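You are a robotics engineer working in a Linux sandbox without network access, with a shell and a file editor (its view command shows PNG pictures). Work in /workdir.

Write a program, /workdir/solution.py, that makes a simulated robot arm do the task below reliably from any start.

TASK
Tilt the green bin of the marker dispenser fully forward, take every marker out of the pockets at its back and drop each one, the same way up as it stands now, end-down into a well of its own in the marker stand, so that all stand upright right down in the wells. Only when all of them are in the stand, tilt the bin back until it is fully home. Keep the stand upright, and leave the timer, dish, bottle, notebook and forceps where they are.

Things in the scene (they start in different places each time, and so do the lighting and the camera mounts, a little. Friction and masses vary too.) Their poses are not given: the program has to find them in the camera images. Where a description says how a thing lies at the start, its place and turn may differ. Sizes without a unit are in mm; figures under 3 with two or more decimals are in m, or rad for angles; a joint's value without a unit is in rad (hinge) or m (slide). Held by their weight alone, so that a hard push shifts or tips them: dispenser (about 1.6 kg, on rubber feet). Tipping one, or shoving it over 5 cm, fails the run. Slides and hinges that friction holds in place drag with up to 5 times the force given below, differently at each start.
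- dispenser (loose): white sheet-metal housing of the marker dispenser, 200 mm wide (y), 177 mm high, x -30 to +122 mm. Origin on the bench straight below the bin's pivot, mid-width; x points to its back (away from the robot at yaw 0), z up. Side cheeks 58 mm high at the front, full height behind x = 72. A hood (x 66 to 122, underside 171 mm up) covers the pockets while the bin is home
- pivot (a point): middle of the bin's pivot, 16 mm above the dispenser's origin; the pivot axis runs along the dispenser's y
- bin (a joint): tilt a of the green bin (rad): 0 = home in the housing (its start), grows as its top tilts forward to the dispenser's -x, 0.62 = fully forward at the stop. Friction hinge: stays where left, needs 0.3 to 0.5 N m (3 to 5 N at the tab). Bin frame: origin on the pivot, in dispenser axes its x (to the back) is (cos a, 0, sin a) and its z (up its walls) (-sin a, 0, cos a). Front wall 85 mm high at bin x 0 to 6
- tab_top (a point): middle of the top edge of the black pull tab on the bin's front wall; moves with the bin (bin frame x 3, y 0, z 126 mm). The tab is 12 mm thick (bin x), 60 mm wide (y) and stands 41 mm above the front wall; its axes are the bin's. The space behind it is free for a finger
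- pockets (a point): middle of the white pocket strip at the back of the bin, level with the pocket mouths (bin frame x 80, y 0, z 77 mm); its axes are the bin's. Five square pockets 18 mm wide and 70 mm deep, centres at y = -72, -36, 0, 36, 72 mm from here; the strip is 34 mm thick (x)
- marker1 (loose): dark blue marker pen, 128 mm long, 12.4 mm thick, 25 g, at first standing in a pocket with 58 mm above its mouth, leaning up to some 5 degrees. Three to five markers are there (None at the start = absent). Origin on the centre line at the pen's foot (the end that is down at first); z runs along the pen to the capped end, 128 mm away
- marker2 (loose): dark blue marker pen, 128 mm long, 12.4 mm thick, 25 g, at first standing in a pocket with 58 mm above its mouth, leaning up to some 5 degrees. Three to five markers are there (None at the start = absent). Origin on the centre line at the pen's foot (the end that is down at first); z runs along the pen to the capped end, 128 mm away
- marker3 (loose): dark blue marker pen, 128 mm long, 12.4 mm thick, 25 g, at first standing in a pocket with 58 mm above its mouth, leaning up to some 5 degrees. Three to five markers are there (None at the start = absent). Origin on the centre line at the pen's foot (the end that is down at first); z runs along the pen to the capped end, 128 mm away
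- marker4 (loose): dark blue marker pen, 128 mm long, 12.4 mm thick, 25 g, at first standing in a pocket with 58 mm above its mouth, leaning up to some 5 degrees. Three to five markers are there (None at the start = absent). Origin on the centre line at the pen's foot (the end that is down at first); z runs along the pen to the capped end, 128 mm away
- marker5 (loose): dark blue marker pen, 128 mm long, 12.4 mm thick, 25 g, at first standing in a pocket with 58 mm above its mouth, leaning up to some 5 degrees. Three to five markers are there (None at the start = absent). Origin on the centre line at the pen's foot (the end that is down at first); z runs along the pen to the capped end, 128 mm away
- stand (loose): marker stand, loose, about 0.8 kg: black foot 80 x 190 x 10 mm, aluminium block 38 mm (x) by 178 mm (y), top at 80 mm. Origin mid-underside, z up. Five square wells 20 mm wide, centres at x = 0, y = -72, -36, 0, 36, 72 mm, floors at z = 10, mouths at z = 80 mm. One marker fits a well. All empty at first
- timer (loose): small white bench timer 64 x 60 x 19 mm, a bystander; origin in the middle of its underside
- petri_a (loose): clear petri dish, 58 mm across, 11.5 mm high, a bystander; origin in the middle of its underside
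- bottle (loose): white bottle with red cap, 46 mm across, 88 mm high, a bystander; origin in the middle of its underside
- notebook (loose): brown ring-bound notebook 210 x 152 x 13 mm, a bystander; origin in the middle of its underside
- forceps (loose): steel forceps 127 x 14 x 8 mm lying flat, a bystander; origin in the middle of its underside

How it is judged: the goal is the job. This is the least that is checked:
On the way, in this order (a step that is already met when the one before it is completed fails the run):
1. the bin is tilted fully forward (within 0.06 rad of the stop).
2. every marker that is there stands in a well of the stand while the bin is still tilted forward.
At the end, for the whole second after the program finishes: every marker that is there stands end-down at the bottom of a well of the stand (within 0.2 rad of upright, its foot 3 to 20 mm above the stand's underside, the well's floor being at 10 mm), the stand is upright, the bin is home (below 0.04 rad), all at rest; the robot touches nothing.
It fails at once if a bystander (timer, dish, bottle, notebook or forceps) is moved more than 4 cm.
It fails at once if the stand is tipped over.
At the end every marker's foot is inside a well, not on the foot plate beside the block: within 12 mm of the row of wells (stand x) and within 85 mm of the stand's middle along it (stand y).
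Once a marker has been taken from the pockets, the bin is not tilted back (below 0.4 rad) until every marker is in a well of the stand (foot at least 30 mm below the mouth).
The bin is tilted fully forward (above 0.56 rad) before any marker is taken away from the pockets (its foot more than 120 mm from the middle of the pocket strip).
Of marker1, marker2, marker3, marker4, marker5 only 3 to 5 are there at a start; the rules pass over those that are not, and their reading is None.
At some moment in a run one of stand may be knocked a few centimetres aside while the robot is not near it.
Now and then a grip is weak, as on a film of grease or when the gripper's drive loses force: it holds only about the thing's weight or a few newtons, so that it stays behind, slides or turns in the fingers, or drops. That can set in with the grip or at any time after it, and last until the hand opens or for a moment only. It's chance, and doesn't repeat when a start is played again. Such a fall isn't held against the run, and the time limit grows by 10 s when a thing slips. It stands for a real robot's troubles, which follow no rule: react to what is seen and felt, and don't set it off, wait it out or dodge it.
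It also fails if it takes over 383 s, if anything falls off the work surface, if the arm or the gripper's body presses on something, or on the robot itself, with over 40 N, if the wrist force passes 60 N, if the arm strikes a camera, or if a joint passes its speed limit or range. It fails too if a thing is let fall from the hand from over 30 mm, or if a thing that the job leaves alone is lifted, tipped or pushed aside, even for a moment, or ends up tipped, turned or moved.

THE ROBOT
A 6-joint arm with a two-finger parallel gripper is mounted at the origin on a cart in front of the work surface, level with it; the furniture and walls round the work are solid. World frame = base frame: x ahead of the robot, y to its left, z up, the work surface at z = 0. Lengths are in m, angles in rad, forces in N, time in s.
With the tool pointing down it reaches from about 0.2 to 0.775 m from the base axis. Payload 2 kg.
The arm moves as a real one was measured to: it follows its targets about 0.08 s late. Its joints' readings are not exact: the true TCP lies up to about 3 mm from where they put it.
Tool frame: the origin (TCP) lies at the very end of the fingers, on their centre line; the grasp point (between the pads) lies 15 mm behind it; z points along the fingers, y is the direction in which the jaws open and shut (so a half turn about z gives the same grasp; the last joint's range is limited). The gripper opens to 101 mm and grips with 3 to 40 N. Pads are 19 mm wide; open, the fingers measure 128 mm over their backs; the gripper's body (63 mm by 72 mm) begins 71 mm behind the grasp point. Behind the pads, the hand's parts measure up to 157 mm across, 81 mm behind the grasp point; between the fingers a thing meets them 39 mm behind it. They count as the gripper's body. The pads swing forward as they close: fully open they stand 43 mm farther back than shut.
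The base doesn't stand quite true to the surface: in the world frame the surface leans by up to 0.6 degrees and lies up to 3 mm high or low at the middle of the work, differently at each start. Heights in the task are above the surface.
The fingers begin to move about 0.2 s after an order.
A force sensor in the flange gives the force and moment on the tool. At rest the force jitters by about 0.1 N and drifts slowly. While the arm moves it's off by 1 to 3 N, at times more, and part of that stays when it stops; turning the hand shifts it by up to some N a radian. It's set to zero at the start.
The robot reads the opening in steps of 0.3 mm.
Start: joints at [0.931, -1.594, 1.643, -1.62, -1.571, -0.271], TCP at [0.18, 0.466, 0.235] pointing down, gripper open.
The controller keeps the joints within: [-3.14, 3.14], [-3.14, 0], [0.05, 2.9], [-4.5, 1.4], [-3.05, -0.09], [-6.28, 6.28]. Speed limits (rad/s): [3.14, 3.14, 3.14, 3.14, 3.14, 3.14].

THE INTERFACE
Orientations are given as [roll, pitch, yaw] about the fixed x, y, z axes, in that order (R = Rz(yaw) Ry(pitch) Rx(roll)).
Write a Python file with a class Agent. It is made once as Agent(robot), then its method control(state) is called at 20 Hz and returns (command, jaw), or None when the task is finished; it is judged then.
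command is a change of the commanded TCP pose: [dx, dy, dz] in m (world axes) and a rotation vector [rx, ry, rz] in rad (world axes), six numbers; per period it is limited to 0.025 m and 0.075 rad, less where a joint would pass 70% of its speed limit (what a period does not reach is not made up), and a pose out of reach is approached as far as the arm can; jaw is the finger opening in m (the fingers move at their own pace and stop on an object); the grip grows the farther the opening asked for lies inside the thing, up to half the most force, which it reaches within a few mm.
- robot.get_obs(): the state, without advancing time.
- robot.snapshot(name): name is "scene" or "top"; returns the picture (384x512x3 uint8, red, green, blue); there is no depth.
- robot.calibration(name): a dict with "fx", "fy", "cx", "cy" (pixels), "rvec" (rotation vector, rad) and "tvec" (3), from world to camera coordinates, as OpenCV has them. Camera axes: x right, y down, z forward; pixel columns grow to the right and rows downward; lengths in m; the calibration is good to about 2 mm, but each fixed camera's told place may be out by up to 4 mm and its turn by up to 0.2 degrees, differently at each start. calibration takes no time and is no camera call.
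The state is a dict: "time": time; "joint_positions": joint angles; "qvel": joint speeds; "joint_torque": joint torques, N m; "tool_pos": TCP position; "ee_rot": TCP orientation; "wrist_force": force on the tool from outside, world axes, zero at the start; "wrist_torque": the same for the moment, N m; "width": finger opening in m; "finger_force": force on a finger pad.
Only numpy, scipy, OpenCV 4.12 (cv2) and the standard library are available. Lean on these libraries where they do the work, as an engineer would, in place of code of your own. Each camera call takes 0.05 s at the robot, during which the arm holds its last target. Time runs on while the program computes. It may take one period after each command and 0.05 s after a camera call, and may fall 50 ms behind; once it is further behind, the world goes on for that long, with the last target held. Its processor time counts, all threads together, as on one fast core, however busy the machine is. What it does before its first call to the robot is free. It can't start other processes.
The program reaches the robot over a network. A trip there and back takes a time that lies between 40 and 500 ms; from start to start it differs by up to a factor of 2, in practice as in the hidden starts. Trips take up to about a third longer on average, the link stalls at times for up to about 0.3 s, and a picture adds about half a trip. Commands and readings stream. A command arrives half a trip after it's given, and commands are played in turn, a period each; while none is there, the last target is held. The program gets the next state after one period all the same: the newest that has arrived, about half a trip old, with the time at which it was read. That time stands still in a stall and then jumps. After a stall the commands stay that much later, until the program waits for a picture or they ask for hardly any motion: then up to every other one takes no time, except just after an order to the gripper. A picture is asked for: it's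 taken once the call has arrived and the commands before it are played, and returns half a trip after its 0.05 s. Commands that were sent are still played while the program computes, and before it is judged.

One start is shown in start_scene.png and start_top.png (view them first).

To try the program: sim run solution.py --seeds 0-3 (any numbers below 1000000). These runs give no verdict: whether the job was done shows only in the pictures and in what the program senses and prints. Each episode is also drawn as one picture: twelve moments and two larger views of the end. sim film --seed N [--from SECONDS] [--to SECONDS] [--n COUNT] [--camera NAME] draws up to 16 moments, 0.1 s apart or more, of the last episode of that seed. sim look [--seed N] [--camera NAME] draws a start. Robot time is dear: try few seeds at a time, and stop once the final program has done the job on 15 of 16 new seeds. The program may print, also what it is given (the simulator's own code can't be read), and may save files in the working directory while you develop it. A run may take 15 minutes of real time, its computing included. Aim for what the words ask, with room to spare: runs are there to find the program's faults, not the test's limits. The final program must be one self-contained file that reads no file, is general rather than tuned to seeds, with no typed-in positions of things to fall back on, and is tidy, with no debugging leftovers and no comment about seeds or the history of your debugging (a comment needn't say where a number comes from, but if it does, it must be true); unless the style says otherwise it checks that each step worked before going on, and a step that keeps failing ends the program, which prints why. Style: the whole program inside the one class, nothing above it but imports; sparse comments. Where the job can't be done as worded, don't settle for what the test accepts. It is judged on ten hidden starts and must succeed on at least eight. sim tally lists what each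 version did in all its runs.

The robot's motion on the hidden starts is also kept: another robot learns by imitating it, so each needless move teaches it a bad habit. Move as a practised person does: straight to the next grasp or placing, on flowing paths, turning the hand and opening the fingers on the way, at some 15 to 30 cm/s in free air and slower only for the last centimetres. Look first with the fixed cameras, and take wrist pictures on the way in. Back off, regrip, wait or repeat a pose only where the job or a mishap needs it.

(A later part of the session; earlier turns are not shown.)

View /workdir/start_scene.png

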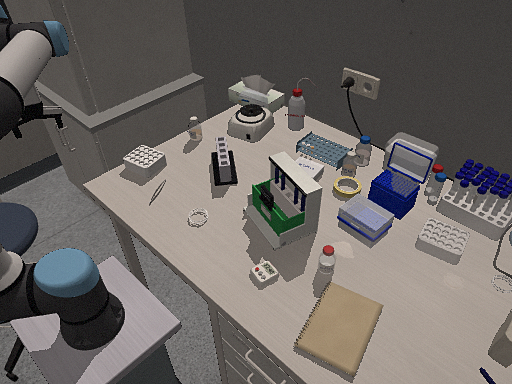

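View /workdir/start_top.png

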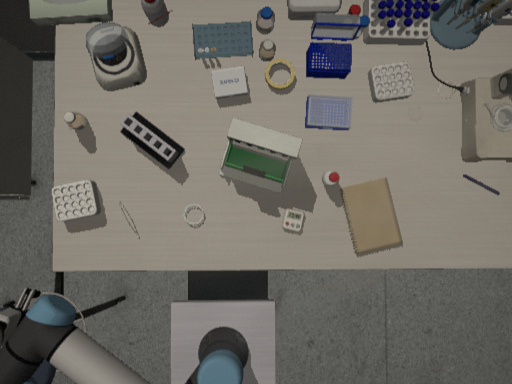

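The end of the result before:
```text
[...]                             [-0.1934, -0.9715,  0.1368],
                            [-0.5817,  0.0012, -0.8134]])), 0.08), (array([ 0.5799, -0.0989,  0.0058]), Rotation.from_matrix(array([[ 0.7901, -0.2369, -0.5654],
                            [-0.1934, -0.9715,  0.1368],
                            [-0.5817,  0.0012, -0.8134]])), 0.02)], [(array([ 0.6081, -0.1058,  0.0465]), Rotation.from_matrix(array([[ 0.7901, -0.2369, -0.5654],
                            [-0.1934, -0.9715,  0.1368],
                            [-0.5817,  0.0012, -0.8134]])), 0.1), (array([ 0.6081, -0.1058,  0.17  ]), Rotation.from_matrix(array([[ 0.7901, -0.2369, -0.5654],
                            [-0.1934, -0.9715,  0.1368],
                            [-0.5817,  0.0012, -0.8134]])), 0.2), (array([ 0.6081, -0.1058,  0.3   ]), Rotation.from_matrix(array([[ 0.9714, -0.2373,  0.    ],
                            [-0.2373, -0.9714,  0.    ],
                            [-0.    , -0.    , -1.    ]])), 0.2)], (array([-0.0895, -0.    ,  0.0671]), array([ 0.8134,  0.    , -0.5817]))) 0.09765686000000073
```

```bash
cd /workdir && wc -l solution.py && sed -n 1,420p solution.py
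```

```bash
cd /workdir && sed -n 420,900p solution.py; cat mkdev.py inj.py
```

```text
979 solution.py
import cv2
import numpy as np
from scipy.ndimage import convolve1d, map_coordinates
from scipy.spatial.transform import Rotation


class Agent:
    """Tilts the dispenser's bin forward, moves its markers to the stand and tilts the bin home.

    A thing's pose is (x, y, z, yaw, bin tilt, pixel shift of the top camera, of the scene camera).
    A waypoint is (TCP position, rotation, speed). A hold is a marker's (foot, axis) in the tool frame.
    """

    CAMERAS = ("top", "scene")
    ROW = np.array([-0.072, -0.036, 0.0, 0.036, 0.072])
    STOP = 0.62
    LENGTH = 0.128
    PERIOD = 0.05
    FAST = 0.28
    GAP = 0.032
    UP = np.array([0.0, 0.0, 1.0])
    BENCH, WHITE, GREY, BLACK, GREEN, HOLE = range(6)

    def __init__(self, robot):
        self.robot = robot
        W, G, K, N = self.WHITE, self.GREY, self.BLACK, self.GREEN
        # Boxes: part, x range, y range, z range (mm), material.
        self.dispenser_model = self.box_model([
            (0, -30, 122, -100, 100, 2, 6, G), (0, 67, 121, -100, 100, 176.9, 177, W),
            (0, 64, 67, -100, 100, 168, 177, K), (0, 116, 121, -100, 100, 6, 176.9, G),
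            (0, -12, 72, -100, -94, 6, 58, G), (0, -12, 72, 94, 100, 6, 58, G),
            (0, 72, 121, -100, -94, 6, 176.9, G), (0, 72, 121, 94, 100, 6, 176.9, G),
            (1, 0.5, 6, -89, 89, 0, 85, N), (1, 0.5, 97, -89, 89, 0, 6, N),
            (1, 0.5, 97, -89, -85, 0, 80, N), (1, 0.5, 97, 85, 89, 0, 80, N),
            (1, 63, 97, -85, 85, 6, 77, G), (1, -3, 8, -30, 30, 85, 126, K),
            (1, -4, 10, -33, 33, 73, 87, K)])
        self.stand_model = self.box_model(
            [(0, -40, 40, -95, 95, 0, 10, K), (0, -19, 19, -89, 89, 10, 79.9, G),
             (0, -19, 19, -89, 89, 79.9, 80, W)]
            + [(0, -10, 10, y - 10, y + 10, 80, 80.1, self.HOLE) for y in self.ROW * 1000])
        self.cameras = {}
        for name in self.CAMERAS:
            c = robot.calibration(name)
            rot = cv2.Rodrigues(np.array(c["rvec"], float))[0]
            self.cameras[name] = dict(rot=rot, pos=-rot.T @ np.ravel(c["tvec"]), f=np.array([c["fx"], c["fy"]]),
                                      centre=np.array([c["cx"], c["cy"]]))
        # Points on the outside of the hand in the tool frame, from the finger tips to the wrist.
        self.hand = np.array([[i * x, j * y, -z] for x, y, z in (
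            (0.0095, 0.027, 0.0), (0.0095, 0.029, 0.014), (0.014, 0.032, 0.028), (0.017, 0.04, 0.045),
            (0.018, 0.048, 0.065), (0.032, 0.048, 0.086), (0.032, 0.04, 0.115), (0.032, 0.04, 0.15),
            (0.045, 0.045, 0.19), (0.045, 0.045, 0.24), (0.06, 0.06, 0.3)) for i in (-1, 1) for j in (-1, -0.5, 0.5, 1)])
        self.state = self.pos = self.rot = None
        self.dispenser = self.stand = self.firm_width = None
        self.filled = []
        self.bias = np.zeros(3)
        self.stale = 0
        self.jaw = self.GAP
        self.steps = self.job()

    def control(self, state):
        self.stale = self.stale + 1 if self.state and state["time"] == self.state["time"] else 0
        self.state = state
        if self.pos is None:
            self.pos, self.rot = self.measured()
        try:
            pos, rot = next(self.steps)
        except StopIteration:
            return None
        except RuntimeError as why:
            print("Stopped:", why)
            return None
        command = np.r_[pos - self.pos, (rot * self.rot.inv()).as_rotvec()]
        self.pos, self.rot = pos, rot
        return command, self.jaw

    # ---- geometry and cameras

    @staticmethod
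    def unit(v):
        return v / np.linalg.norm(v, axis=-1, keepdims=True)

    @staticmethod
    def box_model(rows):
        rows = np.array(rows, float)
        lo, hi = rows[:, 1:7:2] / 1000, rows[:, 2:7:2] / 1000
        points, along, part = [], [], []
        for a, b, k in zip(lo, hi, rows[:, 0]):
            for axis in np.flatnonzero(b - a > 0.01):
                n = int((b - a)[axis] / 0.006) + 1
                for corner in ((0, 0), (0, 1), (1, 0), (1, 1)):
                    p = np.tile(np.where(np.insert(corner, axis, 0), b, a), (n, 1))
                    p[:, axis] = np.linspace(a[axis] + 0.004, b[axis] - 0.004, n)
                    points.append(p)
                    along += [np.eye(3)[axis]] * n
                    part += [int(k)] * n
        return dict(lo=lo, hi=hi, box_part=rows[:, 0].astype(int), material=rows[:, 7].astype(int),
                    points=np.vstack(points), along=np.array(along), part=np.array(part))

    @staticmethod
    def frames(pose):
        """Body frame and hinged bin frame for a pose (x, y, z, yaw, tilt)."""
        c, s, ca, sa = np.cos(pose[3]), np.sin(pose[3]), np.cos(pose[4]), np.sin(pose[4])
        body = np.array([[c, -s, 0], [s, c, 0], [0, 0, 1]])
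        tilted = body @ np.array([[ca, 0, -sa], [0, 1, 0], [sa, 0, ca]])
        return np.array([body, tilted]), np.array([pose[:3], pose[:3] + [0, 0, 0.016]])

    def place(self, pose, points, part=0):
        rots, origins = self.frames(pose)
        return (rots[part] @ np.asarray(points, float)[..., None])[..., 0] + origins[part]

    def shift(self, name, pose):
        i = 5 + 2 * self.CAMERAS.index(name)
        return pose[i:i + 2]

    def project(self, name, points, pose):
        cam = self.cameras[name]
        q = (points - cam["pos"]) @ cam["rot"].T
        return q[..., :2] / q[..., 2:] * cam["f"] + cam["centre"] + self.shift(name, pose)

    def linearise(self, name, points):
        """Pixels of points near the stand, and their change with each world coordinate."""
        pixels = self.project(name, points, self.stand)
        return pixels, np.array([self.project(name, points + 1e-4 * e, self.stand) - pixels for e in np.eye(3)]) / 1e-4

    def rays(self, name, pixels, pose):
        cam = self.cameras[name]
        q = (pixels - cam["centre"] - self.shift(name, pose)) / cam["f"]
        d = np.concatenate([q, np.ones_like(q[..., :1])], -1) @ cam["rot"]
        return d / np.linalg.norm(d, axis=-1, keepdims=True)

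    def on_plane(self, name, pixels, z, pose):
        d, eye = self.rays(name, pixels, pose), self.cameras[name]["pos"]
        return eye + d * (z - eye[2]) / d[..., 2:]

    def cast(self, name, pixels, model, pose):
        """Range and material of the model's first surface behind each pixel."""
        rots, origins = self.frames(pose)
        d = self.rays(name, pixels, pose)
        reach, material = np.full(len(d), 9.0), np.full(len(d), self.BENCH)
        inverse = [1 / (r.T @ d.T + 1e-12) for r in rots]
        for lo, hi, k, m in zip(model["lo"], model["hi"], model["box_part"], model["material"]):
            eye = (self.cameras[name]["pos"] - origins[k]) @ rots[k]
            a, b = (lo - eye)[:, None] * inverse[k], (hi - eye)[:, None] * inverse[k]
            enter, leave = np.minimum(a, b).max(0), np.maximum(a, b).min(0)
            hit = (enter < leave) & (enter < reach)
            reach[hit], material[hit] = enter[hit], m
        return reach, material

    def hidden(self, name, points, pos, rot):
        """Which points the hand, taken as a row of balls, hides from a camera."""
        eye = self.cameras[name]["pos"]
        backs = np.array([0.012, 0.04, 0.07, 0.11, 0.16, 0.21, 0.27, 0.33])
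        radii = np.array([0.02, 0.03, 0.045, 0.055, 0.05, 0.05, 0.055, 0.065])
        balls = (pos - eye)[..., None] - rot.apply(self.UP)[..., None] * backs
        distance = np.linalg.norm(points - eye, axis=-1, keepdims=True)
        along = (points - eye) / distance @ balls
        return (((balls ** 2).sum(-2, keepdims=True) - along ** 2 < radii ** 2) & (along < distance)).any(-1)

    # ---- seeing

    @staticmethod
    def features(picture):
        """Brightness, greenness, blueness and blue over red, white-balanced and each on a scale of about one."""
        light = np.percentile(picture[::8, ::8], 70, axis=(0, 1))
        r, g, b = (plane * gain for plane, gain in
                   zip(cv2.split(picture.astype(np.float32)), np.float32(light.mean() / light) ** 0.8))
        total, light = r + g + b, np.float32(light.sum())
        blue, soft = (cv2.GaussianBlur(plane, (3, 3), 0.6) for plane in (b - np.maximum(r, g), total))
        dark = np.clip(3 - 4 * soft / light, 0, 1)
        return np.array([total / light, 4 * (g - np.maximum(r, b)) / (total + 40), 5 * dark * blue / (soft + 40),
                         5 * (b - r) / light])

    @staticmethod
    def sample(plane, pixels):
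        return map_coordinates(plane, [pixels[..., 1], pixels[..., 0]], order=1, mode="nearest")

    def visible_edges(self, name, model, pose):
        world = self.place(pose, model["points"], model["part"])
        pixels = self.project(name, world, pose)
        distance = np.linalg.norm(world - self.cameras[name]["pos"], axis=1)
        keep = np.flatnonzero(self.cast(name, pixels, model, pose)[0] > distance - 0.001)
        keep = keep[~self.hidden(name, world[keep], self.pos, self.rot)]
        points, part, pixels = model["points"][keep], model["part"][keep], pixels[keep]
        step = self.project(name, self.place(pose, points + 0.01 * model["along"][keep], part), pose) - pixels
        length = np.linalg.norm(step, axis=1)
        normal = step[:, ::-1] * [1, -1] / length[:, None]
        probes = pixels + np.array([-1.3, -0.15, 0.15, 1.3])[:, None, None] * normal
        a2, a, b, b2 = self.cast(name, probes.reshape(-1, 2), model, pose)[1].reshape(4, -1)
        green = (a == self.GREEN) | (b == self.GREEN)
        shade = np.array([2.0, 2.5, 1.7, 0.0, 0.0, 1.0])
        contrast = np.where(green, np.where(b == self.GREEN, 1, -1), shade[b] - shade[a])
        good = (a == a2) & (b == b2) & (a != b) & (np.abs(contrast) > 0.4) & (length > 1)
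        return points[good], part[good], normal[good], green[good].astype(int), np.sign(contrast[good])

    def find_edges(self, planes, pixels, normal, channel, sign, reach):
        """Offset along each normal to the steepest step of the expected kind, and whether there is one."""
        offsets = np.arange(-reach - 0.75, reach + 0.76, 0.25)
        probes = pixels[:, None] + offsets[:, None] * normal[:, None]
        profile = np.empty(probes.shape[:2])
        for c in np.unique(channel):
            profile[channel == c] = self.sample(planes[c], probes[channel == c])
        slope = (profile[:, 6:] - profile[:, :-6]) * sign[:, None]
        offsets = offsets[3:-3]
        best = (slope * (1 - 0.3 * (offsets / reach) ** 2)).argmax(1)
        peak = slope[np.arange(len(best)), best]
        weight = np.maximum(slope - 0.6 * peak[:, None], 0) * (np.abs(offsets - offsets[best, None]) <= 1)
        found = (peak > 0.12) & (best > 0) & (best < len(offsets) - 1)
        return weight @ offsets / (weight.sum(1) + 1e-9), found

    @staticmethod
    def robust_step(jac, misses, to_prior, spread, reach):
        step = np.zeros(len(spread))
        for _ in range(8):
            weight = 1 / (1 + ((misses + jac @ step) / (0.3 * reach)) ** 2)
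            step = np.linalg.solve(jac.T * weight @ jac + np.diag(spread ** -2.0),
                                   to_prior / spread ** 2 - jac.T @ (weight * misses))
        return step

    def fit_boxes(self, views, model, start, prior, spread, reaches=(4, 2.5, 1.5)):
        """Fit (x, y, z, yaw, tilt, pixel shift of each camera); also gives the share of edges that match."""
        pose = np.array(start, float)
        for reach in reaches:
            matches, total = [], 0
            for name, planes in views.items():
                points, part, normal, channel, sign = self.visible_edges(name, model, pose)
                pixels = self.project(name, self.place(pose, points, part), pose)
                offset, ok = self.find_edges(planes, pixels, normal, channel, sign, reach)
                matches.append((name, points[ok], part[ok], normal[ok], ((pixels * normal).sum(1) + offset)[ok]))
                total += len(ok)

            def misses(p):
                return np.concatenate([(self.project(name, self.place(p, points, part), p) * normal).sum(1) - seen
                                       for name, points, part, normal, seen in matches])

            base = misses(pose)
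            jac = np.array([(misses(pose + 1e-5 * e) - base) / 1e-5 for e in np.eye(len(pose))]).T
            pose = pose + self.robust_step(jac, base, prior - pose, spread, reach)
        return pose, np.sum(np.abs(misses(pose)) < 0.7) / max(total, 1)

    def find_dispenser(self, views):
        count, labels, stats, _ = cv2.connectedComponentsWithStats((views["top"][1] > 0.3).astype(np.uint8))
        if count < 2:
            return None, 0
        blob = np.argwhere(labels == 1 + stats[1:, cv2.CC_STAT_AREA].argmax())[:, ::-1]
        outline = self.on_plane("top", blob, 0.09, np.zeros(9))[:, :2]
        corners = cv2.boxPoints(cv2.minAreaRect(outline.astype(np.float32)))
        back = min(corners[1] - corners[0], corners[2] - corners[1], key=np.linalg.norm)
        back = back * np.sign(back @ corners[0])
        pose = np.r_[corners.mean(0) - back / 2, 0, np.arctan2(back[1], back[0]), np.zeros(5)]
        spread = np.array([1, 1, 0.0025, 1, 1e-4, 1, 1, 1, 1])
        return self.fit_boxes(views, self.dispenser_model, pose, pose, spread, (5, 4, 2.5, 1.5))

    def stand_candidates(self, planes, known=None):
        """Likely stand poses from the top picture: a bright ladder on a black plate."""
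        cell, half = 0.004, 25
        if known is None:
            known, low, size, yaws = np.zeros(9), np.array([0.15, -0.65]), (195, 325), np.arange(0, np.pi, 0.09)
        else:
            low, size, yaws = known[:2] - 50 * cell, (101, 101), known[3] + np.arange(-0.72, 0.73, 0.09)
        grid = low + cell * np.moveaxis(np.indices(size), 0, -1)
        top, foot = (np.minimum(self.sample(planes[0], self.project("top", np.insert(grid, 2, z, -1), known)), 1)
                     for z in (0.08, 0.01))
        u, v = cell * (np.indices((2 * half + 1,) * 2) - half)
        scores = []
        for yaw in yaws:
            x, y = np.abs(u * np.cos(yaw) + v * np.sin(yaw)), np.abs(v * np.cos(yaw) - u * np.sin(yaw))
            well = (x < 0.01) & (np.abs(y[..., None] - self.ROW).min(-1) < 0.01)
            rim = (x < 0.019) & (y < 0.089) & ~well
            plate = (x > 0.024) & (x < 0.038) & (y < 0.093)
            ladder = rim / rim.sum() - 0.6 * well / well.sum()
            scores.append(cv2.matchTemplate(top, ladder.astype(np.float32), cv2.TM_CCORR)
                          - cv2.matchTemplate(foot, (0.4 * plate / plate.sum()).astype(np.float32), cv2.TM_CCORR))
        best, turn = np.max(scores, 0), np.argmax(scores, 0)
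        poses, first = [], best.max()
        while len(poses) < 3 and best.max() > 0.7 * first:
            i, j = np.unravel_index(best.argmax(), best.shape)
            poses.append(np.r_[grid[i + half, j + half], known[2], yaws[turn[i, j]], known[4:]])
            best[max(i - 5, 0):i + 6, max(j - 5, 0):j + 6] = -1
        return poses

    def track_stand(self, views):
        def fit(start, reaches):
            prior = start * [1, 1, 0, 1, 0, 0, 0, 0, 0]
            spread = np.array([1, 1, 0.0025, 1, 1e-4, 1, 1, 1, 1])
            return self.fit_boxes(views, self.stand_model, start, prior, spread, reaches)

        fits = [] if self.stand is None else [fit(self.stand, (2, 1.5))]
        if not fits or fits[0][1] < 0.75 or np.linalg.norm(fits[0][0][:2] - self.stand[:2]) > 0.002:
            fits += [fit(start, (3, 2, 1.5)) for start in self.stand_candidates(views["top"], self.stand)]
        pose, quality = max(fits, key=lambda f: f[1], default=(None, 0))
        self.log("stand", pose, quality, len(fits))
        if quality > 0.55:
            self.stand = pose
        return quality > 0.55

    def track_dispenser(self, views, tilt):
        def fit(slide, angle):
            start = self.dispenser.copy()
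            start[:3], start[4] = self.place(start, [slide, 0, 0]), angle
            spread = np.array([0.005, 0.005, 1e-4, 0.03, 0.2, 0.05, 0.05, 0.05, 0.05])
            return self.fit_boxes(views, self.dispenser_model, start, start, spread)

        pose, quality = fit(0, tilt)
        if quality < 0.85 * self.first_quality:
            slid = [fit(s * np.sign(0.3 - tilt), tilt + a * np.sign(0.3 - tilt))
                    for s, a in ((0.008, 0.06), (0.016, 0.12), (0.024, 0.2), (0.032, 0.3), (0.04, 0.42))]
            pose, quality = max(slid + [(pose, quality)], key=lambda f: f[1])
        self.log("disp", pose, quality)
        if quality < 0.4:
            raise RuntimeError("the dispenser is no longer recognised")
        self.dispenser = pose
        if np.linalg.norm(pose[:2] - self.first_place) > 0.04:
            raise RuntimeError("the dispenser slides instead of the bin turning")

    def pocket_markers(self, views):
        """Sideways place, at the height of the grasp, of the marker in each filled pocket."""
        found = {}
        ys = np.arange(-0.016, 0.0161, 0.001)
        for i, y in enumerate(self.ROW):
            grid = np.stack(np.broadcast_arrays(0.076, y + ys[:, None], np.linspace(0.105, 0.13, 8)), -1)
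            pixels = self.project("top", self.place(self.dispenser, grid, 1), self.dispenser)
            blue = self.sample(views["top"][2], pixels).mean(1)
            if blue.max() > 0.25:
                weight = np.maximum(blue - 0.3 * blue.max(), 0)
                found[i] = y + weight @ ys / weight.sum()
        return found

    def filled_wells(self, views):
        """The wells with a marker's cap above them; a well behind the hand keeps its last state."""
        leans = np.stack(np.meshgrid(*[np.linspace(-0.008, 0.008, 5)] * 2, [0]), -1).reshape(-1, 1, 3)
        shaft = leans * [[0.6], [0.8], [1]] + np.outer([0.11, 0.122, 0.134], self.UP)
        filled = []
        for i, y in enumerate(self.ROW):
            points = self.place(self.stand, shaft + [0, y, 0])
            top, side = self.blueness(views, points, self.stand).mean(2)
            seen = [not self.hidden(name, points, self.pos, self.rot).any() for name in self.CAMERAS]
            self.log("occ", i, seen, top.max(), np.minimum(top, side).max())
            if i in self.filled:
                standing = not seen[0] or top.max() > 0.2
            else:
                standing = all(seen) and np.minimum(top, 1.5 * side).max() > 0.3
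            if standing:
                filled.append(i)
        return filled

    def blueness(self, views, points, pose):
        return np.array([np.clip(self.sample(planes[2], self.project(name, points, pose)), 0, 0.8)
                         for name, planes in views.items()])

    def fit_marker(self, views, foot, axis, length, end=True):
        """Refine a marker's foot and axis from the outline of its lowest `length`; also the share that matches."""
        across = np.linalg.svd(axis[None])[2][1:]
        p = np.zeros(5)
        for reach in (2.5, 1.5, 1.5):
            rows, misses, total = [], [], 0
            for name, planes in views.items():
                f, u = foot + p[:3], self.unit(axis + p[3:] @ across)
                view = self.unit(self.cameras[name]["pos"] - f)
                side = self.unit(np.cross(u, view))
                heights = np.linspace(0.008, length, 16)
                heights = np.r_[heights, heights, np.zeros(3)]
                rim = np.sign(u @ view) * np.cross(side, u)
                out = np.vstack([np.tile(side, (16, 1)), np.tile(-side, (16, 1)), rim + np.outer([-0.25, 0, 0.25], side)])
                pixels, jac = self.linearise(name, f + heights[:, None] * u + 0.006 * out)
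                down = self.unit(-u @ jac[:, 0])
                right = down[::-1] * [1, -1]
                right *= np.sign(side @ jac[:, 0] @ right)
                normal = np.vstack([np.tile(right, (16, 1)), np.tile(-right, (16, 1)), np.tile(down, (3, 1))])
                dark = self.sample(planes[0], pixels + 2.5 * normal) < 0.5
                offset, ok = self.find_edges(planes, pixels, normal, 2 * dark, 1 - 2 * dark, reach)
                ok[-3:] &= end
                g = np.einsum("knj,nj->nk", jac, normal)
                rows.append(np.hstack([g, heights[:, None] * g @ across.T])[ok])
                misses.append(offset[ok])
                total += len(ok)
            rows, misses = np.vstack(rows), np.concatenate(misses)
            step = self.robust_step(rows, -misses, -p, np.array([0.01, 0.01, 0.01, 0.12, 0.12]), reach)
            p += step
        return foot + p[:3], self.unit(axis + p[3:] @ across), np.sum(np.abs(rows @ step - misses) < 0.8) / total

    def track_fingers(self, views):
        """Update the bias: where the cameras see the black finger tips, less where the joints put them."""
        corners = np.array([[x, y, z] for x in (-0.0095, 0.0095) for y in (-0.0185, 0.0185) for z in (0, -0.03)])
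        shares = np.linspace(0.12, 0.88, 9)[:, None, None]
        bias = self.bias
        for reach in (2.5, 1.5, 1.5):
            rows, misses = [], []
            for name, planes in views.items():
                outline = self.project(name, self.pos + bias + self.rot.apply(corners), self.stand)
                a = cv2.convexHull(outline.astype(np.float32), returnPoints=False).ravel()
                b = np.roll(a, -1)
                points = (corners[a] * (1 - shares) + corners[b] * shares).reshape(-1, 3)
                keep = (points[:, 2] > -0.018) & (np.abs(points[:, 1]) > 0.008)
                normal = np.tile(self.unit(outline[b] - outline[a])[:, ::-1] * [1, -1], (len(shares), 1))[keep]
                pixels, jac = self.linearise(name, self.pos + bias + self.rot.apply(points[keep]))
                normal *= np.sign(((pixels - outline.mean(0)) * normal).sum(1, keepdims=True))
                offset, ok = self.find_edges(planes, pixels, normal, np.zeros(len(pixels), int), np.ones(len(pixels)), reach)
                rows.append(np.einsum("knj,nj->nk", jac, normal)[ok])
                misses.append(-offset[ok])
            misses = np.concatenate(misses)
            bias = bias + self.robust_step(np.vstack(rows), misses, self.bias - bias, np.full(3, 0.003), reach)
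        self.log("bias", bias, np.sum(np.abs(misses) < 0.6))
        if np.sum(np.abs(misses) < 0.6) > 20 and np.linalg.norm(bias) < 0.011:
            self.bias = bias

    def held_marker(self, views, expected):
        """The hold of the marker between the pads, or None if it is not seen well."""
        self.track_fingers(views)
        tcp = self.pos + self.bias
        first = np.arctan2(-expected[1][0], -expected[1][2])
        turn, aside, y = (g.ravel() for g in np.meshgrid(
            np.arange(-1.3, 1.31, 0.04), np.arange(-0.018, 0.0181, 0.003), np.arange(-0.003, 0.0031, 0.003)))
        starts = tcp + self.rot.apply(np.c_[aside * np.cos(turn), y, -0.015 - aside * np.sin(turn)])
        ways = self.rot.apply(np.c_[np.sin(turn), 0 * turn, np.cos(turn)])
        lines = starts[:, None] + np.linspace(0.03, 0.095, 10)[:, None] * ways[:, None]
        dark = [np.clip(2 - 4 * self.sample(planes[0], self.project(name, lines, self.stand)), 0, 1)
                for name, planes in views.items()]
        score = np.mean(0.25 * np.array(dark) + np.minimum(self.blueness(views, lines, self.stand), 0.4), 2)
        score = (score.mean(0) + score.min(0)) / 2
        best = np.argmax(score - 0.1 * np.abs(turn - first))
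```

```text
        best = np.argmax(score - 0.1 * np.abs(turn - first))
        if score[best] < 0.2:
            return None
        foot, axis, _ = self.fit_marker(views, starts[best] + 0.08 * ways[best], -ways[best], 0.05, end=False)
        for _ in range(2):
            # The foot is where the shaft stops looking as it does next to the fingers.
            lengths = np.arange(0.04, 0.15, 0.001)
            shaft = foot + ((starts[best] - foot) @ axis - lengths[:, None]) * axis
            alike = 0
            for name, planes in views.items():
                side = self.unit(np.cross(axis, self.cameras[name]["pos"] - foot))
                pixels = self.project(name, shaft + np.array([-0.002, 0, 0.002])[:, None, None] * side, self.stand)
                light, blue = self.sample(planes[0], pixels).min(0), self.sample(planes[2], pixels).max(0)
                unlike = (light - np.median(light[:35])) / 0.2 + 1.4 * np.maximum(1 - blue / max(np.median(blue[:35]), 0.1), 0)
                alike = alike + np.clip(1 - unlike, -1, 1) * np.linalg.norm(pixels[1, 0] - pixels[1, -1])
            end = np.cumsum(alike).argmax()
            foot, axis, quality = self.fit_marker(views, shaft[end] + 0.003 * axis, axis, lengths[end] - 0.035)
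        doubt = axis - self.rot.apply(expected[1])
        if np.linalg.norm(doubt) < 0.07:
            foot, axis = foot + 0.015 * doubt, self.unit(axis - 0.5 * doubt)
        foot, axis = self.rot.inv().apply([foot - tcp, axis])
        self.log("held", foot, axis, quality, lengths[end], score[best])
        return (foot, axis) if quality > 0.55 and lengths[end] > 0.07 and abs(axis[1]) < 0.15 else None

    def fallen_marker(self, views):
        """Foot and axis of a marker that is in neither a pocket nor a well, or None."""
        top = views["top"]
        mask = ((top[2] > 0.25) & (top[0] < 0.7) & ~self.blue_at_start).astype(np.uint8)
        known = [self.place(self.stand, [[0, self.ROW[i], 0.075], [0, self.ROW[i], 0.14]]) for i in self.filled]
        known += [self.place(self.dispenser, [[0.076, y, 0.075], [0.076, y, 0.135]], 1)
                  for y in self.pocket_markers(views).values()]
        for ends in known:
            a, b = self.project("top", ends, self.stand).round().astype(int).tolist()
            cv2.line(mask, a, b, 0, 9)
        count, labels = cv2.connectedComponents(cv2.dilate(mask, np.ones((5, 5), np.uint8)))
        blob = max((np.argwhere((labels == i) & (mask > 0))[:, ::-1] for i in range(1, count)), key=len, default=[])
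        if len(blob) < 25:
            return None
        line = cv2.fitLine(blob.astype(np.float32), cv2.DIST_HUBER, 0, 0.01, 0.01).ravel()
        extent = (blob - line[2:]) @ line[:2]
        tips = line[2:] + np.outer([extent.min() + 0.5, extent.max() - 0.5], line[:2])
        # Either tip is an end of the marker; its height and the slope are read from both pictures.
        starts, ways = [], []
        for near, far in (tips, tips[::-1]):
            ray = self.rays("top", near, self.stand)
            flat = self.unit(np.diff(self.on_plane("top", np.array([near, far]), 0, self.stand), axis=0)[0])
            for slope in np.arange(-2.0, 2.01, 0.08):
                starts.append(self.on_plane("top", near, self.stand[2] + np.arange(0.006, 0.2, 0.005)[:, None], self.stand))
                ways.append(np.tile(self.unit(flat - np.sinh(1.2 * slope) / 2 * ray), (len(starts[-1]), 1)))
        starts, ways = np.vstack(starts), np.vstack(ways)
        lines = starts[:, None] + np.linspace(0.004, self.LENGTH - 0.004, 14)[:, None] * ways[:, None]
        covered = np.ptp(self.project("top", lines[:, [0, -1]], self.stand) @ line[:2], axis=1) > np.ptp(extent) - 8
        score = self.blueness(views, lines, self.stand).mean((0, 2)) - 0.5 * lines[:, :, 2].mean(1)
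        level = np.abs(ways[:, 2]) < 0.01
        on_bench = level & (starts[:, 2] < self.stand[2] + 0.007)
        best = np.argmax(score + 0.03 * level + 0.08 * on_bench - (lines[:, -1, 2] < self.stand[2]) - ~covered)
        foot, axis, quality = self.fit_marker(views, starts[best], ways[best], self.LENGTH - 0.008)
        self.log("fallen", foot, axis, quality, score[best], len(blob), level[best], on_bench[best])
        if level[best]:
            pixels = self.project("top", np.array([foot, foot + 0.1 * axis]), self.stand)
            foot, ahead = self.on_plane("top", pixels, starts[best, 2], self.stand)
            axis = self.unit(ahead - foot)
        ends = np.array([foot, foot + self.LENGTH * axis])
        # The foot has a light blue plug; a steep marker is taken to have landed on it.
        zones = ends[:, None] + np.arange(-0.01, 0.011, 0.001)[:, None] * axis
        plug = sum(self.sample(planes[3], self.project(name, zones, self.stand)).max(1) for name, planes in views.items())
        self.log("plug", plug, axis)
        if quality < 0.4:
            return None
        return (ends[0], axis) if plug[0] - plug[1] + 0.3 * axis[2] > 0 else (ends[1], -axis)

    # ---- moving

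    def measured(self):
        return np.array(self.state["tool_pos"], float), Rotation.from_euler("xyz", self.state["ee_rot"])

    @staticmethod
    def arm(joints):
        """TCP frame and Jacobian of the arm, which has a UR5e's dimensions."""
        frame, origins, axes = np.diag([-1.0, -1, 1, 1]), [], []
        for q, d, a, twist in zip(joints - [0, 0, 0, 0, 0, np.pi / 2], (0.1625, 0, 0, 0.1333, 0.0997, 0.3331),
                                  (0, -0.425, -0.3922, 0, 0, 0), (1, 0, 0, 1, -1, 0)):
            origins.append(frame[:3, 3])
            axes.append(frame[:3, 2])
            c, s, flat = np.cos(q), np.sin(q), 1 - abs(twist)
            frame = frame @ [[c, -s * flat, s * twist, a * c], [s, c * flat, -c * twist, a * s],
                             [0, twist, flat, d], [0, 0, 0, 1]]
        return frame, np.hstack([np.cross(axes, frame[:3, 3] - origins), axes]).T

    def route(self, waypoints):
        """Times and knots (position, quaternion, progress) along waypoints, and whether the arm can follow."""
        joints = np.array(self.state["joint_positions"], float)
        knots, times, feasible = [np.r_[self.pos, self.rot.as_quat(), 0]], [0.0], True
        frame, jac = self.arm(joints)
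        for i, (pos, rot, speed) in enumerate([(self.pos, self.rot, 0)] + waypoints):
            last = knots[-1]
            start = Rotation.from_quat(last[3:7])
            turn = (rot * start.inv()).as_rotvec()
            distance, angle = np.linalg.norm(pos - last[:3]), np.linalg.norm(turn)
            n = int(max(distance / 0.03, angle / 0.15)) + 1
            for share in np.arange(1, n + 1) / n:
                p, r = last[:3] + share * (pos - last[:3]), Rotation.from_rotvec(share * turn) * start
                miss = np.r_[p - frame[:3, 3], cv2.Rodrigues(r.as_matrix() @ frame[:3, :3].T)[0].ravel()]
                step = np.linalg.solve(jac.T @ jac + 1e-6 * np.eye(6), jac.T @ miss).clip(-0.5, 0.5)
                joints += step
                frame, jac = self.arm(joints)
                feasible &= bool(np.all((joints > [-3, -3, 0.2, -4.3, -2.8, -6]) & (joints < [3, -0.2, 2.75, 1.2, -0.35, 6]))
                                 and np.linalg.norm(p - frame[:3, 3]) < 0.025)
                if i:
                    times.append(times[-1] + max(distance / n / speed, angle / n / 1.2, np.abs(step).max() / 1.8, 1e-3))
                    knots.append(np.r_[p, r.as_quat() * np.copysign(1, r.as_quat() @ knots[-1][3:7]), i - 1 + share])
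        return times, knots, feasible

    def move(self, waypoints, halt=None, shut_from=np.inf):
        """Follow waypoints with rounded corners; True if `halt(progress)` ended the move early."""
        times, knots, _ = self.route(waypoints)
        ticks = np.arange(-2, np.ceil(times[-1] / self.PERIOD) + 4) * self.PERIOD
        path = np.array([np.interp(ticks, times, column) for column in np.transpose(knots)]).T
        window = np.hanning(9)[1:-1]
        for point in convolve1d(path, window / window.sum(), axis=0, mode="nearest"):
            while halt and self.stale > 1:
                yield from self.wait(1)
            if halt and halt(point[7]):
                return True
            if point[7] > shut_from:
                self.jaw = 0.0
            yield point[:3], Rotation.from_quat(point[3:7])
        return False

    def wait(self, periods):
        for _ in range(periods):
            yield self.pos, self.rot

    def offset(self, step, speed):
        """A waypoint at a step in the tool frame from where the hand is."""
        pos, rot = self.measured()
        return pos + rot.apply(step), rot, speed

    def pictures(self):
        return {name: self.features(self.robot.snapshot(name)) for name in self.CAMERAS}

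    def look(self):
        yield from self.wait(1)
        views = self.pictures()
        self.state = self.robot.get_obs()
        self.pos, self.rot = self.measured()
        return views

    def touch(self, waypoints, limit=3.0):
        """Follow waypoints, ending the last leg when the finger tips press on something."""
        forces = []

        def pressed(progress):
            forces.append(-self.rot.apply(self.UP) @ self.state["wrist_force"])
            if progress < len(waypoints) - 1.5:
                del forces[:-6]
                return forces[-1] > min(forces) + 12
            return forces[-1] > np.median(forces) + limit

        return (yield from self.move(waypoints, pressed))

    def holding(self):
        return 0.008 < self.state["width"] < 0.018 and self.state["finger_force"] > 0.02

    def grip(self):
        self.jaw = 0.0
        for _ in range(30):
            yield from self.wait(1)
            if self.state["finger_force"] > 10 or self.state["width"] < 0.006:
                break
        self.firm_width = min(self.state["width"], 0.0113)
        return self.holding() and self.state["finger_force"] > 10

    def release(self):
        self.jaw = self.GAP
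        for _ in range(30):
            yield from self.wait(1)
            if self.state["width"] > 0.018:
                return
        raise RuntimeError("the fingers do not open")

    # ---- the bin

    def bin_point(self, point, tilt=None):
        pose = self.dispenser.copy()
        pose[4] = pose[4] if tilt is None else tilt
        return self.place(pose, point, 1) - self.bias

    def leaning(self, angle):
        """The hand leaning forward by an angle, its jaws across the bin's walls."""
        pose = np.r_[self.dispenser[:4], angle]
        return Rotation.from_matrix(self.frames(pose)[0][1] @ [[0, 1, 0], [1, 0, 0], [0, 0, -1]])

    def at_bin(self, point, speed):
        return self.bin_point(point), self.leaning(self.dispenser[4]), speed

    def at_tab(self, tilt, depth, gap, speed):
        """The rear pad `depth` down behind the tab's top edge and `gap` away from it."""
        rot = self.leaning(0.25 + 0.63 * tilt)
        return self.bin_point([0.009, 0, 0.126], tilt) + rot.apply([0, gap - self.GAP / 2, depth + 0.0025]), rot, speed

    def pull_bin(self, path):
        """Hook the tab and pull to the stop. The pad slides down the tab, so its friction holds the housing down."""
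        start = min(self.dispenser[4], self.STOP - 0.13)
        self.jaw = self.GAP
        path = path + [self.at_tab(start, -0.025, 0.009, self.FAST), self.at_tab(start, 0.008, 0.006, 0.14),
                       self.at_tab(start + 0.05, 0.02, 0, 0.04)]
        path += [self.at_tab(start + 0.05 + s * (self.STOP - 0.11 - start), 0.02 + 0.005 * s, 0, 0.08)
                 for s in np.linspace(0.2, 1, 5)]
        near, rot, _ = path[-1]
        forces = []

        def at_stop(_):
            forces.append(self.state["finger_force"])
            arrived = (self.measured()[0] - near) @ rot.apply([0, 1, 0]) < 0.001
            strain = np.linalg.norm(self.state["wrist_force"]) > 48
            return strain or arrived and forces[-1] > 1.1 * np.median(forces[-7:]) + 0.5 and min(forces[-7:]) > 0

        felt = yield from self.move(path + [self.at_tab(self.STOP + 0.12, 0.027, 0, 0.014)], at_stop)
        self.log("pull", felt, np.round(forces[-45::3], 1), (self.measured()[0] - self.at_tab(self.STOP, 0.025, 0, 0)[0]) @ rot.apply([0, 1, 0]))
        self.drag = 2 * np.median(forces[-12:])
        return [self.offset([0, 0.006, -0.002], 0.06), self.offset([0, 0.009, -0.04], 0.2)]

    def push_bin(self, side):
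        """Roll the bin home with the shut finger tips on the edge of the pocket strip, beside the tab.

        A push on the tab would shove the housing; this one also presses it down.
        """
        edge = np.array([0.064, side * 0.062, 0.077])
        rot = self.leaning(0.72)
        axis, spot = rot.apply(self.UP), self.bin_point(edge)
        self.jaw = 0.0
        if not (yield from self.touch([(spot - 0.03 * axis, rot, 0.2), (spot - 0.008 * axis, rot, 0.1),
                                       (spot + 0.012 * axis, rot, 0.012)])):
            return [self.offset([0, 0, -0.05], 0.2)]
        hub, body = self.bin_point(edge * [0, 1, 0]), self.frames(self.dispenser)[0][0]
        home, full = np.arctan2(edge[0], edge[2]), np.hypot(edge[0], edge[2])
        x, _, z = (self.pos - hub) @ body
        angle, radius, rate, forces = np.arctan2(x, z), np.hypot(x, z), 0.1, []
        self.log("touch", (self.measured()[0] - spot) @ axis)
        while angle < home + 0.12:
            x, _, z = (self.measured()[0] - hub) @ body
            reached = np.arctan2(x, z)
            forces.append(-self.state["wrist_force"] @ body @ [np.cos(reached), 0, -np.sin(reached)])
            if np.linalg.norm(self.state["wrist_force"]) > 48:
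                break
            if reached > home - 0.08 and forces[-1] > np.median(forces[-7:]) + 3:
                break
            if self.stale < 2:
                # Aiming a little inside the measured radius gives a steady press towards the pivot.
                press = np.interp(home - reached, [0, self.STOP], [0.45, 1.5]) * np.clip(self.drag, 6, 20) / 9000
                radius += 0.5 * (np.clip(np.hypot(x, z) - press, full - 0.012, full + 0.012) - radius)
                rate = np.clip(3 * (home - 0.06 - angle), 0.11, min(0.55, rate + 0.07))
                angle += rate * self.PERIOD
            yield hub + body @ [radius * np.sin(angle), 0, radius * np.cos(angle)], rot
        self.log("push", reached - home, np.round(forces[-45::3], 1))
        return [self.offset([0, 0, -0.05], 0.2)]

    # ---- the markers

    def collides(self, pos, rot, well=None):
        """Whether the hand would meet the bench, the dispenser, the stand or a marker in another well."""
        points = pos + rot.apply(self.hand)
        if points[:, 2].min() < self.stand[2] + 0.001:
            return True
        for model, pose in ((self.dispenser_model, self.dispenser), (self.stand_model, self.stand)):
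            rots, origins = self.frames(pose)
            local = ((points - origins[:, None]) @ rots)[model["box_part"]]
            if np.any(np.all((local > model["lo"][:, None] - 0.005) & (local < model["hi"][:, None] + [0.005, 0.005, 0]), -1)):
                return True
        pens = [self.place(self.stand, [0, self.ROW[i], z]) for i in self.filled if i != well for z in (0.1, 0.12, 0.135)]
        return any(np.linalg.norm(points - pen, axis=1).min() < 0.016 for pen in pens)

    def at_hood(self, points):
        x, y, z = np.moveaxis((points - self.dispenser[:3]) @ self.frames(self.dispenser)[0][0], -1, 0)
        return (x > 0.04) & (x < 0.147) & (np.abs(y) < 0.125) & (z < 0.197)

    def over_hood(self, path, goal, lowest=(0, 0, 0)):
        """The path continued to a goal, arched where the load's lowest point would brush the hood."""
        pos, rot = path[-1][:2] if path else (self.pos, self.rot)
        shares = np.linspace(0, 1, 21)[1:-1, None]
        places, rots = pos + shares * (goal[0] - pos), Rotation.from_rotvec(shares * (goal[1] * rot.inv()).as_rotvec()) * rot
        points = places + rots.apply(lowest)
        low = np.flatnonzero(self.at_hood(points)).tolist()
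        return path + [(places[i] + (self.dispenser[2] + 0.205 - points[i, 2]) * self.UP, rots[i], goal[2])
                       for i in sorted(set(low[:1] + low[-1:]))] + [goal]

    def upright(self, hold, jaws):
        """The hand's rotation that stands the held marker upright with the jaws along a direction."""
        return Rotation.align_vectors([self.UP, jaws], [hold[1], [0, 1, 0]], weights=[np.inf, 1])[0]

    def at_well(self, well, hold, rot, height, speed):
        return self.place(self.stand, [0, self.ROW[well], height]) - self.bias - rot.apply(hold[0]), rot, speed

    def placing(self, well, hold, lead_in):
        """The hand's rotation for putting a marker in a well: jaws across the row if that is free and in reach."""
        current = lead_in[-1][1] if lead_in else self.rot
        options = []
        for turn in np.arange(8) * np.pi / 4:
            rot = self.upright(hold, [np.cos(self.stand[3] + turn), np.sin(self.stand[3] + turn), 0])
            options.append(((rot * current.inv()).magnitude() + 2.5 * np.sin(turn) ** 2, rot))
        for _, rot in sorted(options, key=lambda o: o[0]):
            path = [self.at_well(well, hold, rot, height, self.FAST) for height in (0.165, 0.016)]
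            if not self.collides(*path[1][:2], well) and self.route(lead_in + path)[2]:
                return rot
        return None

    def inspection(self, well, hold, upright, lead_in, tried):
        """A waypoint close over the well from which both cameras see the held marker and most of the stand."""
        mouth = self.place(self.stand, [0, self.ROW[well], 0.08])
        source = lead_in[-1] if lead_in else (self.pos, self.rot)
        inward = np.arctan2(-mouth[1], -mouth[0])
        radius, turn, lean = (g.ravel() for g in np.meshgrid([0.015, 0.04, 0.07], np.arange(8) * np.pi / 4,
                                                            np.arange(-2, 3) * 0.8))
        spots = mouth + np.c_[radius * np.cos(turn), radius * np.sin(turn), 0 * turn + 0.085]
        ups = self.unit(self.unit(self.cameras["top"]["pos"] - spots)
                        + 0.48 * np.c_[np.cos(inward + lean), np.sin(inward + lean), 0 * lean])
        rots = Rotation.from_rotvec(self.unit(np.cross(self.UP, ups)) * np.arccos(ups[:, 2:])) * upright
        places = spots - self.bias - rots.apply(hold[0])
        shafts = spots[:, None] + np.array([-0.015, 0, 0.02, 0.04, 0.06])[:, None] * ups[:, None]
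        stand = self.place(self.stand, [[x, y, 0.08] for x in (-0.02, 0.02) for y in self.ROW * 1.2])
        pens = [self.place(self.stand, [0, self.ROW[i], z]) for i in self.filled for z in (0.09, 0.11, 0.13)]
        cost = 6 * radius + 3 * np.linalg.norm(places - source[0], axis=1) + 0.2 * np.abs(lean)
        cost += 0.5 * (rots * source[1].inv()).magnitude() + 0.7 * np.arccos(-rots.apply(self.UP)[:, 2])
        cost += 5 * self.at_hood(shafts).any(1)
        for name in self.CAMERAS:
            pixels = self.project(name, shafts, self.stand)
            before_stand = self.cast(name, pixels.reshape(-1, 2), self.stand_model, self.stand)[1] != self.BENCH
            cost += np.mean(self.sample(self.clutter[name], pixels) + 0.5 * before_stand.reshape(len(cost), -1), 1)
            cost += 1.5 * self.hidden(name, stand, places, rots).mean(1) + 3 * self.hidden(name, shafts, places, rots).mean(1)
            if pens:
                gaps = np.linalg.norm(pixels[:, :, None] - self.project(name, np.array(pens), self.stand), axis=-1)
                cost += 2 * np.mean(gaps.min(2) < 9, 1)
        for pos in tried:
            cost += np.linalg.norm(places - pos, axis=1) < 0.035
        for i in np.argsort(cost)[:15]:
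            waypoint = (places[i], rots[int(i)], self.FAST)
            if not self.collides(*waypoint[:2]) and self.route(lead_in + [waypoint])[2]:
                return waypoint
        return self.at_well(well, hold, upright, 0.165, self.FAST)

    def free_well(self, remaining):
        """Wells are filled towards the near end of the row, which leaves that side clear for the hand."""
        return [i for i in self.well_order if i not in self.filled][:remaining][-1]

    def stand_unmoved(self):
        views = {"scene": self.features(self.robot.snapshot("scene"))}
        self.state = self.robot.get_obs()
        quality = self.fit_boxes(views, self.stand_model, self.stand, self.stand, np.full(9, 1e-3), (1.5,))[1]
        self.log("unmoved", quality)
        return quality > 0.35

    def insert(self, well, hold, rot):
        """Lower the marker until its foot is just above the well's floor; False if it is blocked or lost."""
        tips = rot.apply(self.hand[:8] - hold[0])[:, 2].min()
        foot, mouth = self.pos + self.rot.apply(hold[0]), self.place(self.stand, [0, self.ROW[well], 0])
        way = np.linspace(foot[:2], mouth[:2], 8)
        crossing = any(np.linalg.norm(way - self.place(self.stand, [0, self.ROW[i], 0])[:2], axis=1).min() < 0.028
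                       for i in self.filled)
        path = [self.at_well(well, hold, rot, height, speed) for height, speed in (
            (0.155 if crossing else 0.125, 0.22), (0.09, 0.16), (0.072, 0.04), (max(0.016, 0.088 - tips), 0.11))]
        forces = []
        # A lighter grip lets the marker slide up between the pads if it meets the rim.
        self.jaw = self.firm_width

        def blocked(progress):
            forces.append(self.state["wrist_force"][2])
            if progress < 2.3:
                del forces[:-6]
            return forces[-1] > np.median(forces) + (8 if progress < 2.3 else 5) or self.state["finger_force"] < 0.02

        halted = yield from self.move(path, blocked)
        depth = self.stand[2] + 0.08 - (self.measured()[0] + self.bias + rot.apply(hold[0]))[2]
        self.log("insert", halted, depth, np.round(np.array(forces[::2]) - forces[0], 1))
        return not halted or depth > 0.05

    def deliver(self, lead_in, hold, remaining):
        """Carry the gripped marker to a free well and let go; False if it is lost on the way."""
        tried, doubted = [], False
        for _ in range(5):
            well = self.free_well(remaining)
            planned = self.placing(well, hold, lead_in)
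            if planned is None:
                raise RuntimeError("the next free well is out of reach")
            waypoint = self.inspection(well, hold, planned, lead_in, tried)
            tried.append(waypoint[0])
            self.jaw = 0.0
            if (yield from self.move(self.over_hood(lead_in, waypoint, hold[0]), lambda _: self.state["width"] < 0.008)):
                return False
            views = yield from self.look()
            if not self.holding():
                return False
            seen, lead_in = self.track_stand(views) and self.held_marker(views, hold), []
            if not seen:
                continue
            hold = seen
            rot = self.placing(well, hold, [])
            if rot is None or (rot * planned.inv()).magnitude() > 0.6:
                continue
            if (yield from self.insert(well, hold, rot)):
                # A knock after the inspection would have left the marker beside its well.
                if doubted or self.stand_unmoved():
                    yield from self.release()
                    self.filled.append(well)
                    return True
                doubted = True
            lead_in = [(np.r_[self.pos[:2], self.at_well(well, hold, rot, 0.17, 0)[0][2]], self.rot, 0.15)]
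        raise RuntimeError("the marker does not go into its well")

    def fetch_from_pocket(self, path, y, remaining):
        path = path + [self.at_bin([0.08, y, 0.16], self.FAST), self.at_bin([0.08, y, 0.105], 0.13)]

        self.jaw = self.GAP
        yield from self.move(path, shut_from=len(path) - 0.1)
        if not (yield from self.grip()):
            yield from self.release()
            return False
        self.log("grip", self.state["width"], self.state["wrist_force"])
        out = [self.at_bin([0.08, y, 0.12], 0.1), self.at_bin([0.08, y, 0.255], 0.22)]
        return (yield from self.deliver(out, (np.array([0, 0, 0.095]), -self.UP), remaining))

    def fallen_grasp(self, foot, axis, remaining):
        """Ways in to and out from a grasp on a fallen marker's cap end, and the hold this gives; or None."""
        across = self.unit(np.cross(axis, self.UP + 1e-3))
        options = []
        for slant in (0, 0.4, 0.75, 0.95):
            for roll in np.arange(-6, 6) * np.pi / 6:
                jaws = Rotation.from_rotvec(roll * axis).apply(across)
                down = -np.cos(slant) * axis - np.sin(slant) * np.cross(jaws, axis)
                if down[2] > -0.62:
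                    continue
                for height in (0.11, 0.095):
                    spot = foot + height * axis
                    floor = spot[2] - 0.006 if abs(axis[2]) < 0.1 else self.stand[2]
                    depth = min(0.012, (spot[2] - floor - 0.003 - 0.0095 * np.hypot(*down[:2])) / -down[2])
                    for y in (jaws, -jaws):
                        rot = Rotation.from_matrix(np.c_[np.cross(y, down), y, down])
                        cost = 1.5 * slant + 2 * down[2] - 10 * height + 0.15 * (rot * self.rot.inv()).magnitude()
                        options.append((cost, spot + depth * down, rot))
        for _, pos, rot in sorted(options, key=lambda o: o[0]):
            down, hold = rot.apply(self.UP), tuple(rot.inv().apply([foot - pos, axis]))
            plumb = Rotation.align_vectors([-self.UP], [down])[0] * rot
            for back in (-down, self.UP):
                above = pos + 0.05 * back
                over = np.r_[above[:2], 0.21]
                if any(self.collides(p, rot) for p in np.vstack([np.linspace(pos, above, 4), np.linspace(above, over, 7)])):
                    continue
                way_in = [(p - self.bias, rot, speed) for p, speed in (
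                    (over, self.FAST), (above, 0.22), (pos + 0.004 * back, 0.08), (pos, 0.02))]
                way_out = [(above, rot, 0.1), (np.r_[above[:2], 0.17], rot, 0.2), (np.r_[above[:2], 0.3], plumb, 0.2)]
                if self.route(way_in + way_out)[2] and self.placing(self.free_well(remaining), hold, way_in + way_out) is not None:
                    return way_in, way_out, hold
        return None

    def fetch_fallen(self, path, way_out, hold, remaining):
        pos, rot, _ = path[-1]
        if abs(rot.apply(hold[1])[2]) < 0.1:
            path[-1] = (pos - 0.01 * self.UP, rot, 0.004)
        self.jaw = self.GAP
        if (yield from self.touch(path)):
            # The finger tips swing forward as they close.
            yield from self.move([(self.measured()[0] + 0.0023 * self.UP, rot, 0.03)])
        self.log("fallen touch", self.pos - pos)
        if not (yield from self.grip()):
            yield from self.release()
            return False
        self.log("grip", self.state["width"], self.state["wrist_force"])
        return (yield from self.deliver([(self.pos + 0.01 * self.UP, rot, 0.06)] + way_out, hold, remaining))

    def rise(self):
        """Back along the fingers and up to where they clear the markers."""
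        back = self.pos - 0.04 * self.rot.apply(self.UP)
        return [(back, self.rot, 0.2), (np.r_[back[:2], max(back[2], 0.195)], self.rot, self.FAST)]

    def take_stock(self):
        """Look at everything; gives the pictures and the markers still in pockets."""
        views = yield from self.look()
        self.track_dispenser(views, self.dispenser[4])
        if not self.track_stand(views):
            raise RuntimeError("the stand is no longer recognised")
        self.filled = self.filled_wells(views)
import sys
s=open('solution.py').read().replace('class Agent:','class Base:')
s+='''

import pickle, os, time
np.set_printoptions(precision=4, suppress=True, linewidth=200)
class Rec:
    def __init__(s, r, a): s.r=r; s.a=a; s.pics=[]
    def calibration(s, n): return s.r.calibration(n)
    def get_obs(s): return s.r.get_obs()
    def snapshot(s, n):
        im=s.r.snapshot(n); a=s.a
        s.pics.append(dict(name=n, im=im, t=a.state['time'], pos=a.pos.copy(), quat=a.rot.as_quat(), stand=np.copy(getattr(a,'stand',None)), disp=np.copy(getattr(a,'dispenser',None))))
        return im
class Agent(Base):
    def __init__(s, robot):
        s.rec=Rec(robot, s); s.trace=[]; s.saved=0
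        s.cal={n:robot.calibration(n) for n in s.CAMERAS}
        s.tag='%05d'%(int(abs(s.cal['top']['tvec'][0])*1e7)%100000); print('tag', s.tag)
        Base.__init__(s, s.rec)
    def log(s, *a): print('%.2f'%s.state['time'], *a)
    def save(s):
        pickle.dump(dict(cal=s.cal, pics=s.rec.pics, trace=s.trace), open('/workdir/data/r%s.pkl'%s.tag,'wb'))
    def control(s, st):
        t=time.process_time()
        try: out=Base.control(s, st)
        except Exception: s.save(); raise
        s.trace.append((dict(st), s.pos.copy(), s.rot.as_quat(), s.jaw, time.process_time()-t))
        if out is None or len(s.trace)%20==0: s.save()
        return out
'''
if len(sys.argv)>1: s+=open(sys.argv[1]).read()
open('dev.py','w').write(s)
_ctl=Agent.control
def control(s,st):
    out=_ctl(s,st)
    if not hasattr(s,'rng'): s.rng=np.random.default_rng(int(s.tag)+SALT); s.tg=None; s.delay=s.rng.uniform(*WIN); s.k=s.rng.integers(0,3); s.done=False
    if out is None or s.done: return out
    if s.tg is None and len(s.filled)==s.k and st['finger_force']>14 and s.jaw==0: s.tg=st['time']
    if s.tg is not None and st['time']>s.tg+s.delay:
        if st['time']>s.tg+s.delay+0.35: s.done=True; s.log('INJECTED',s.delay)
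        return out[0],0.016
    return out
Agent.control=control
SALT=0;WIN=(1.2,2.2)
```

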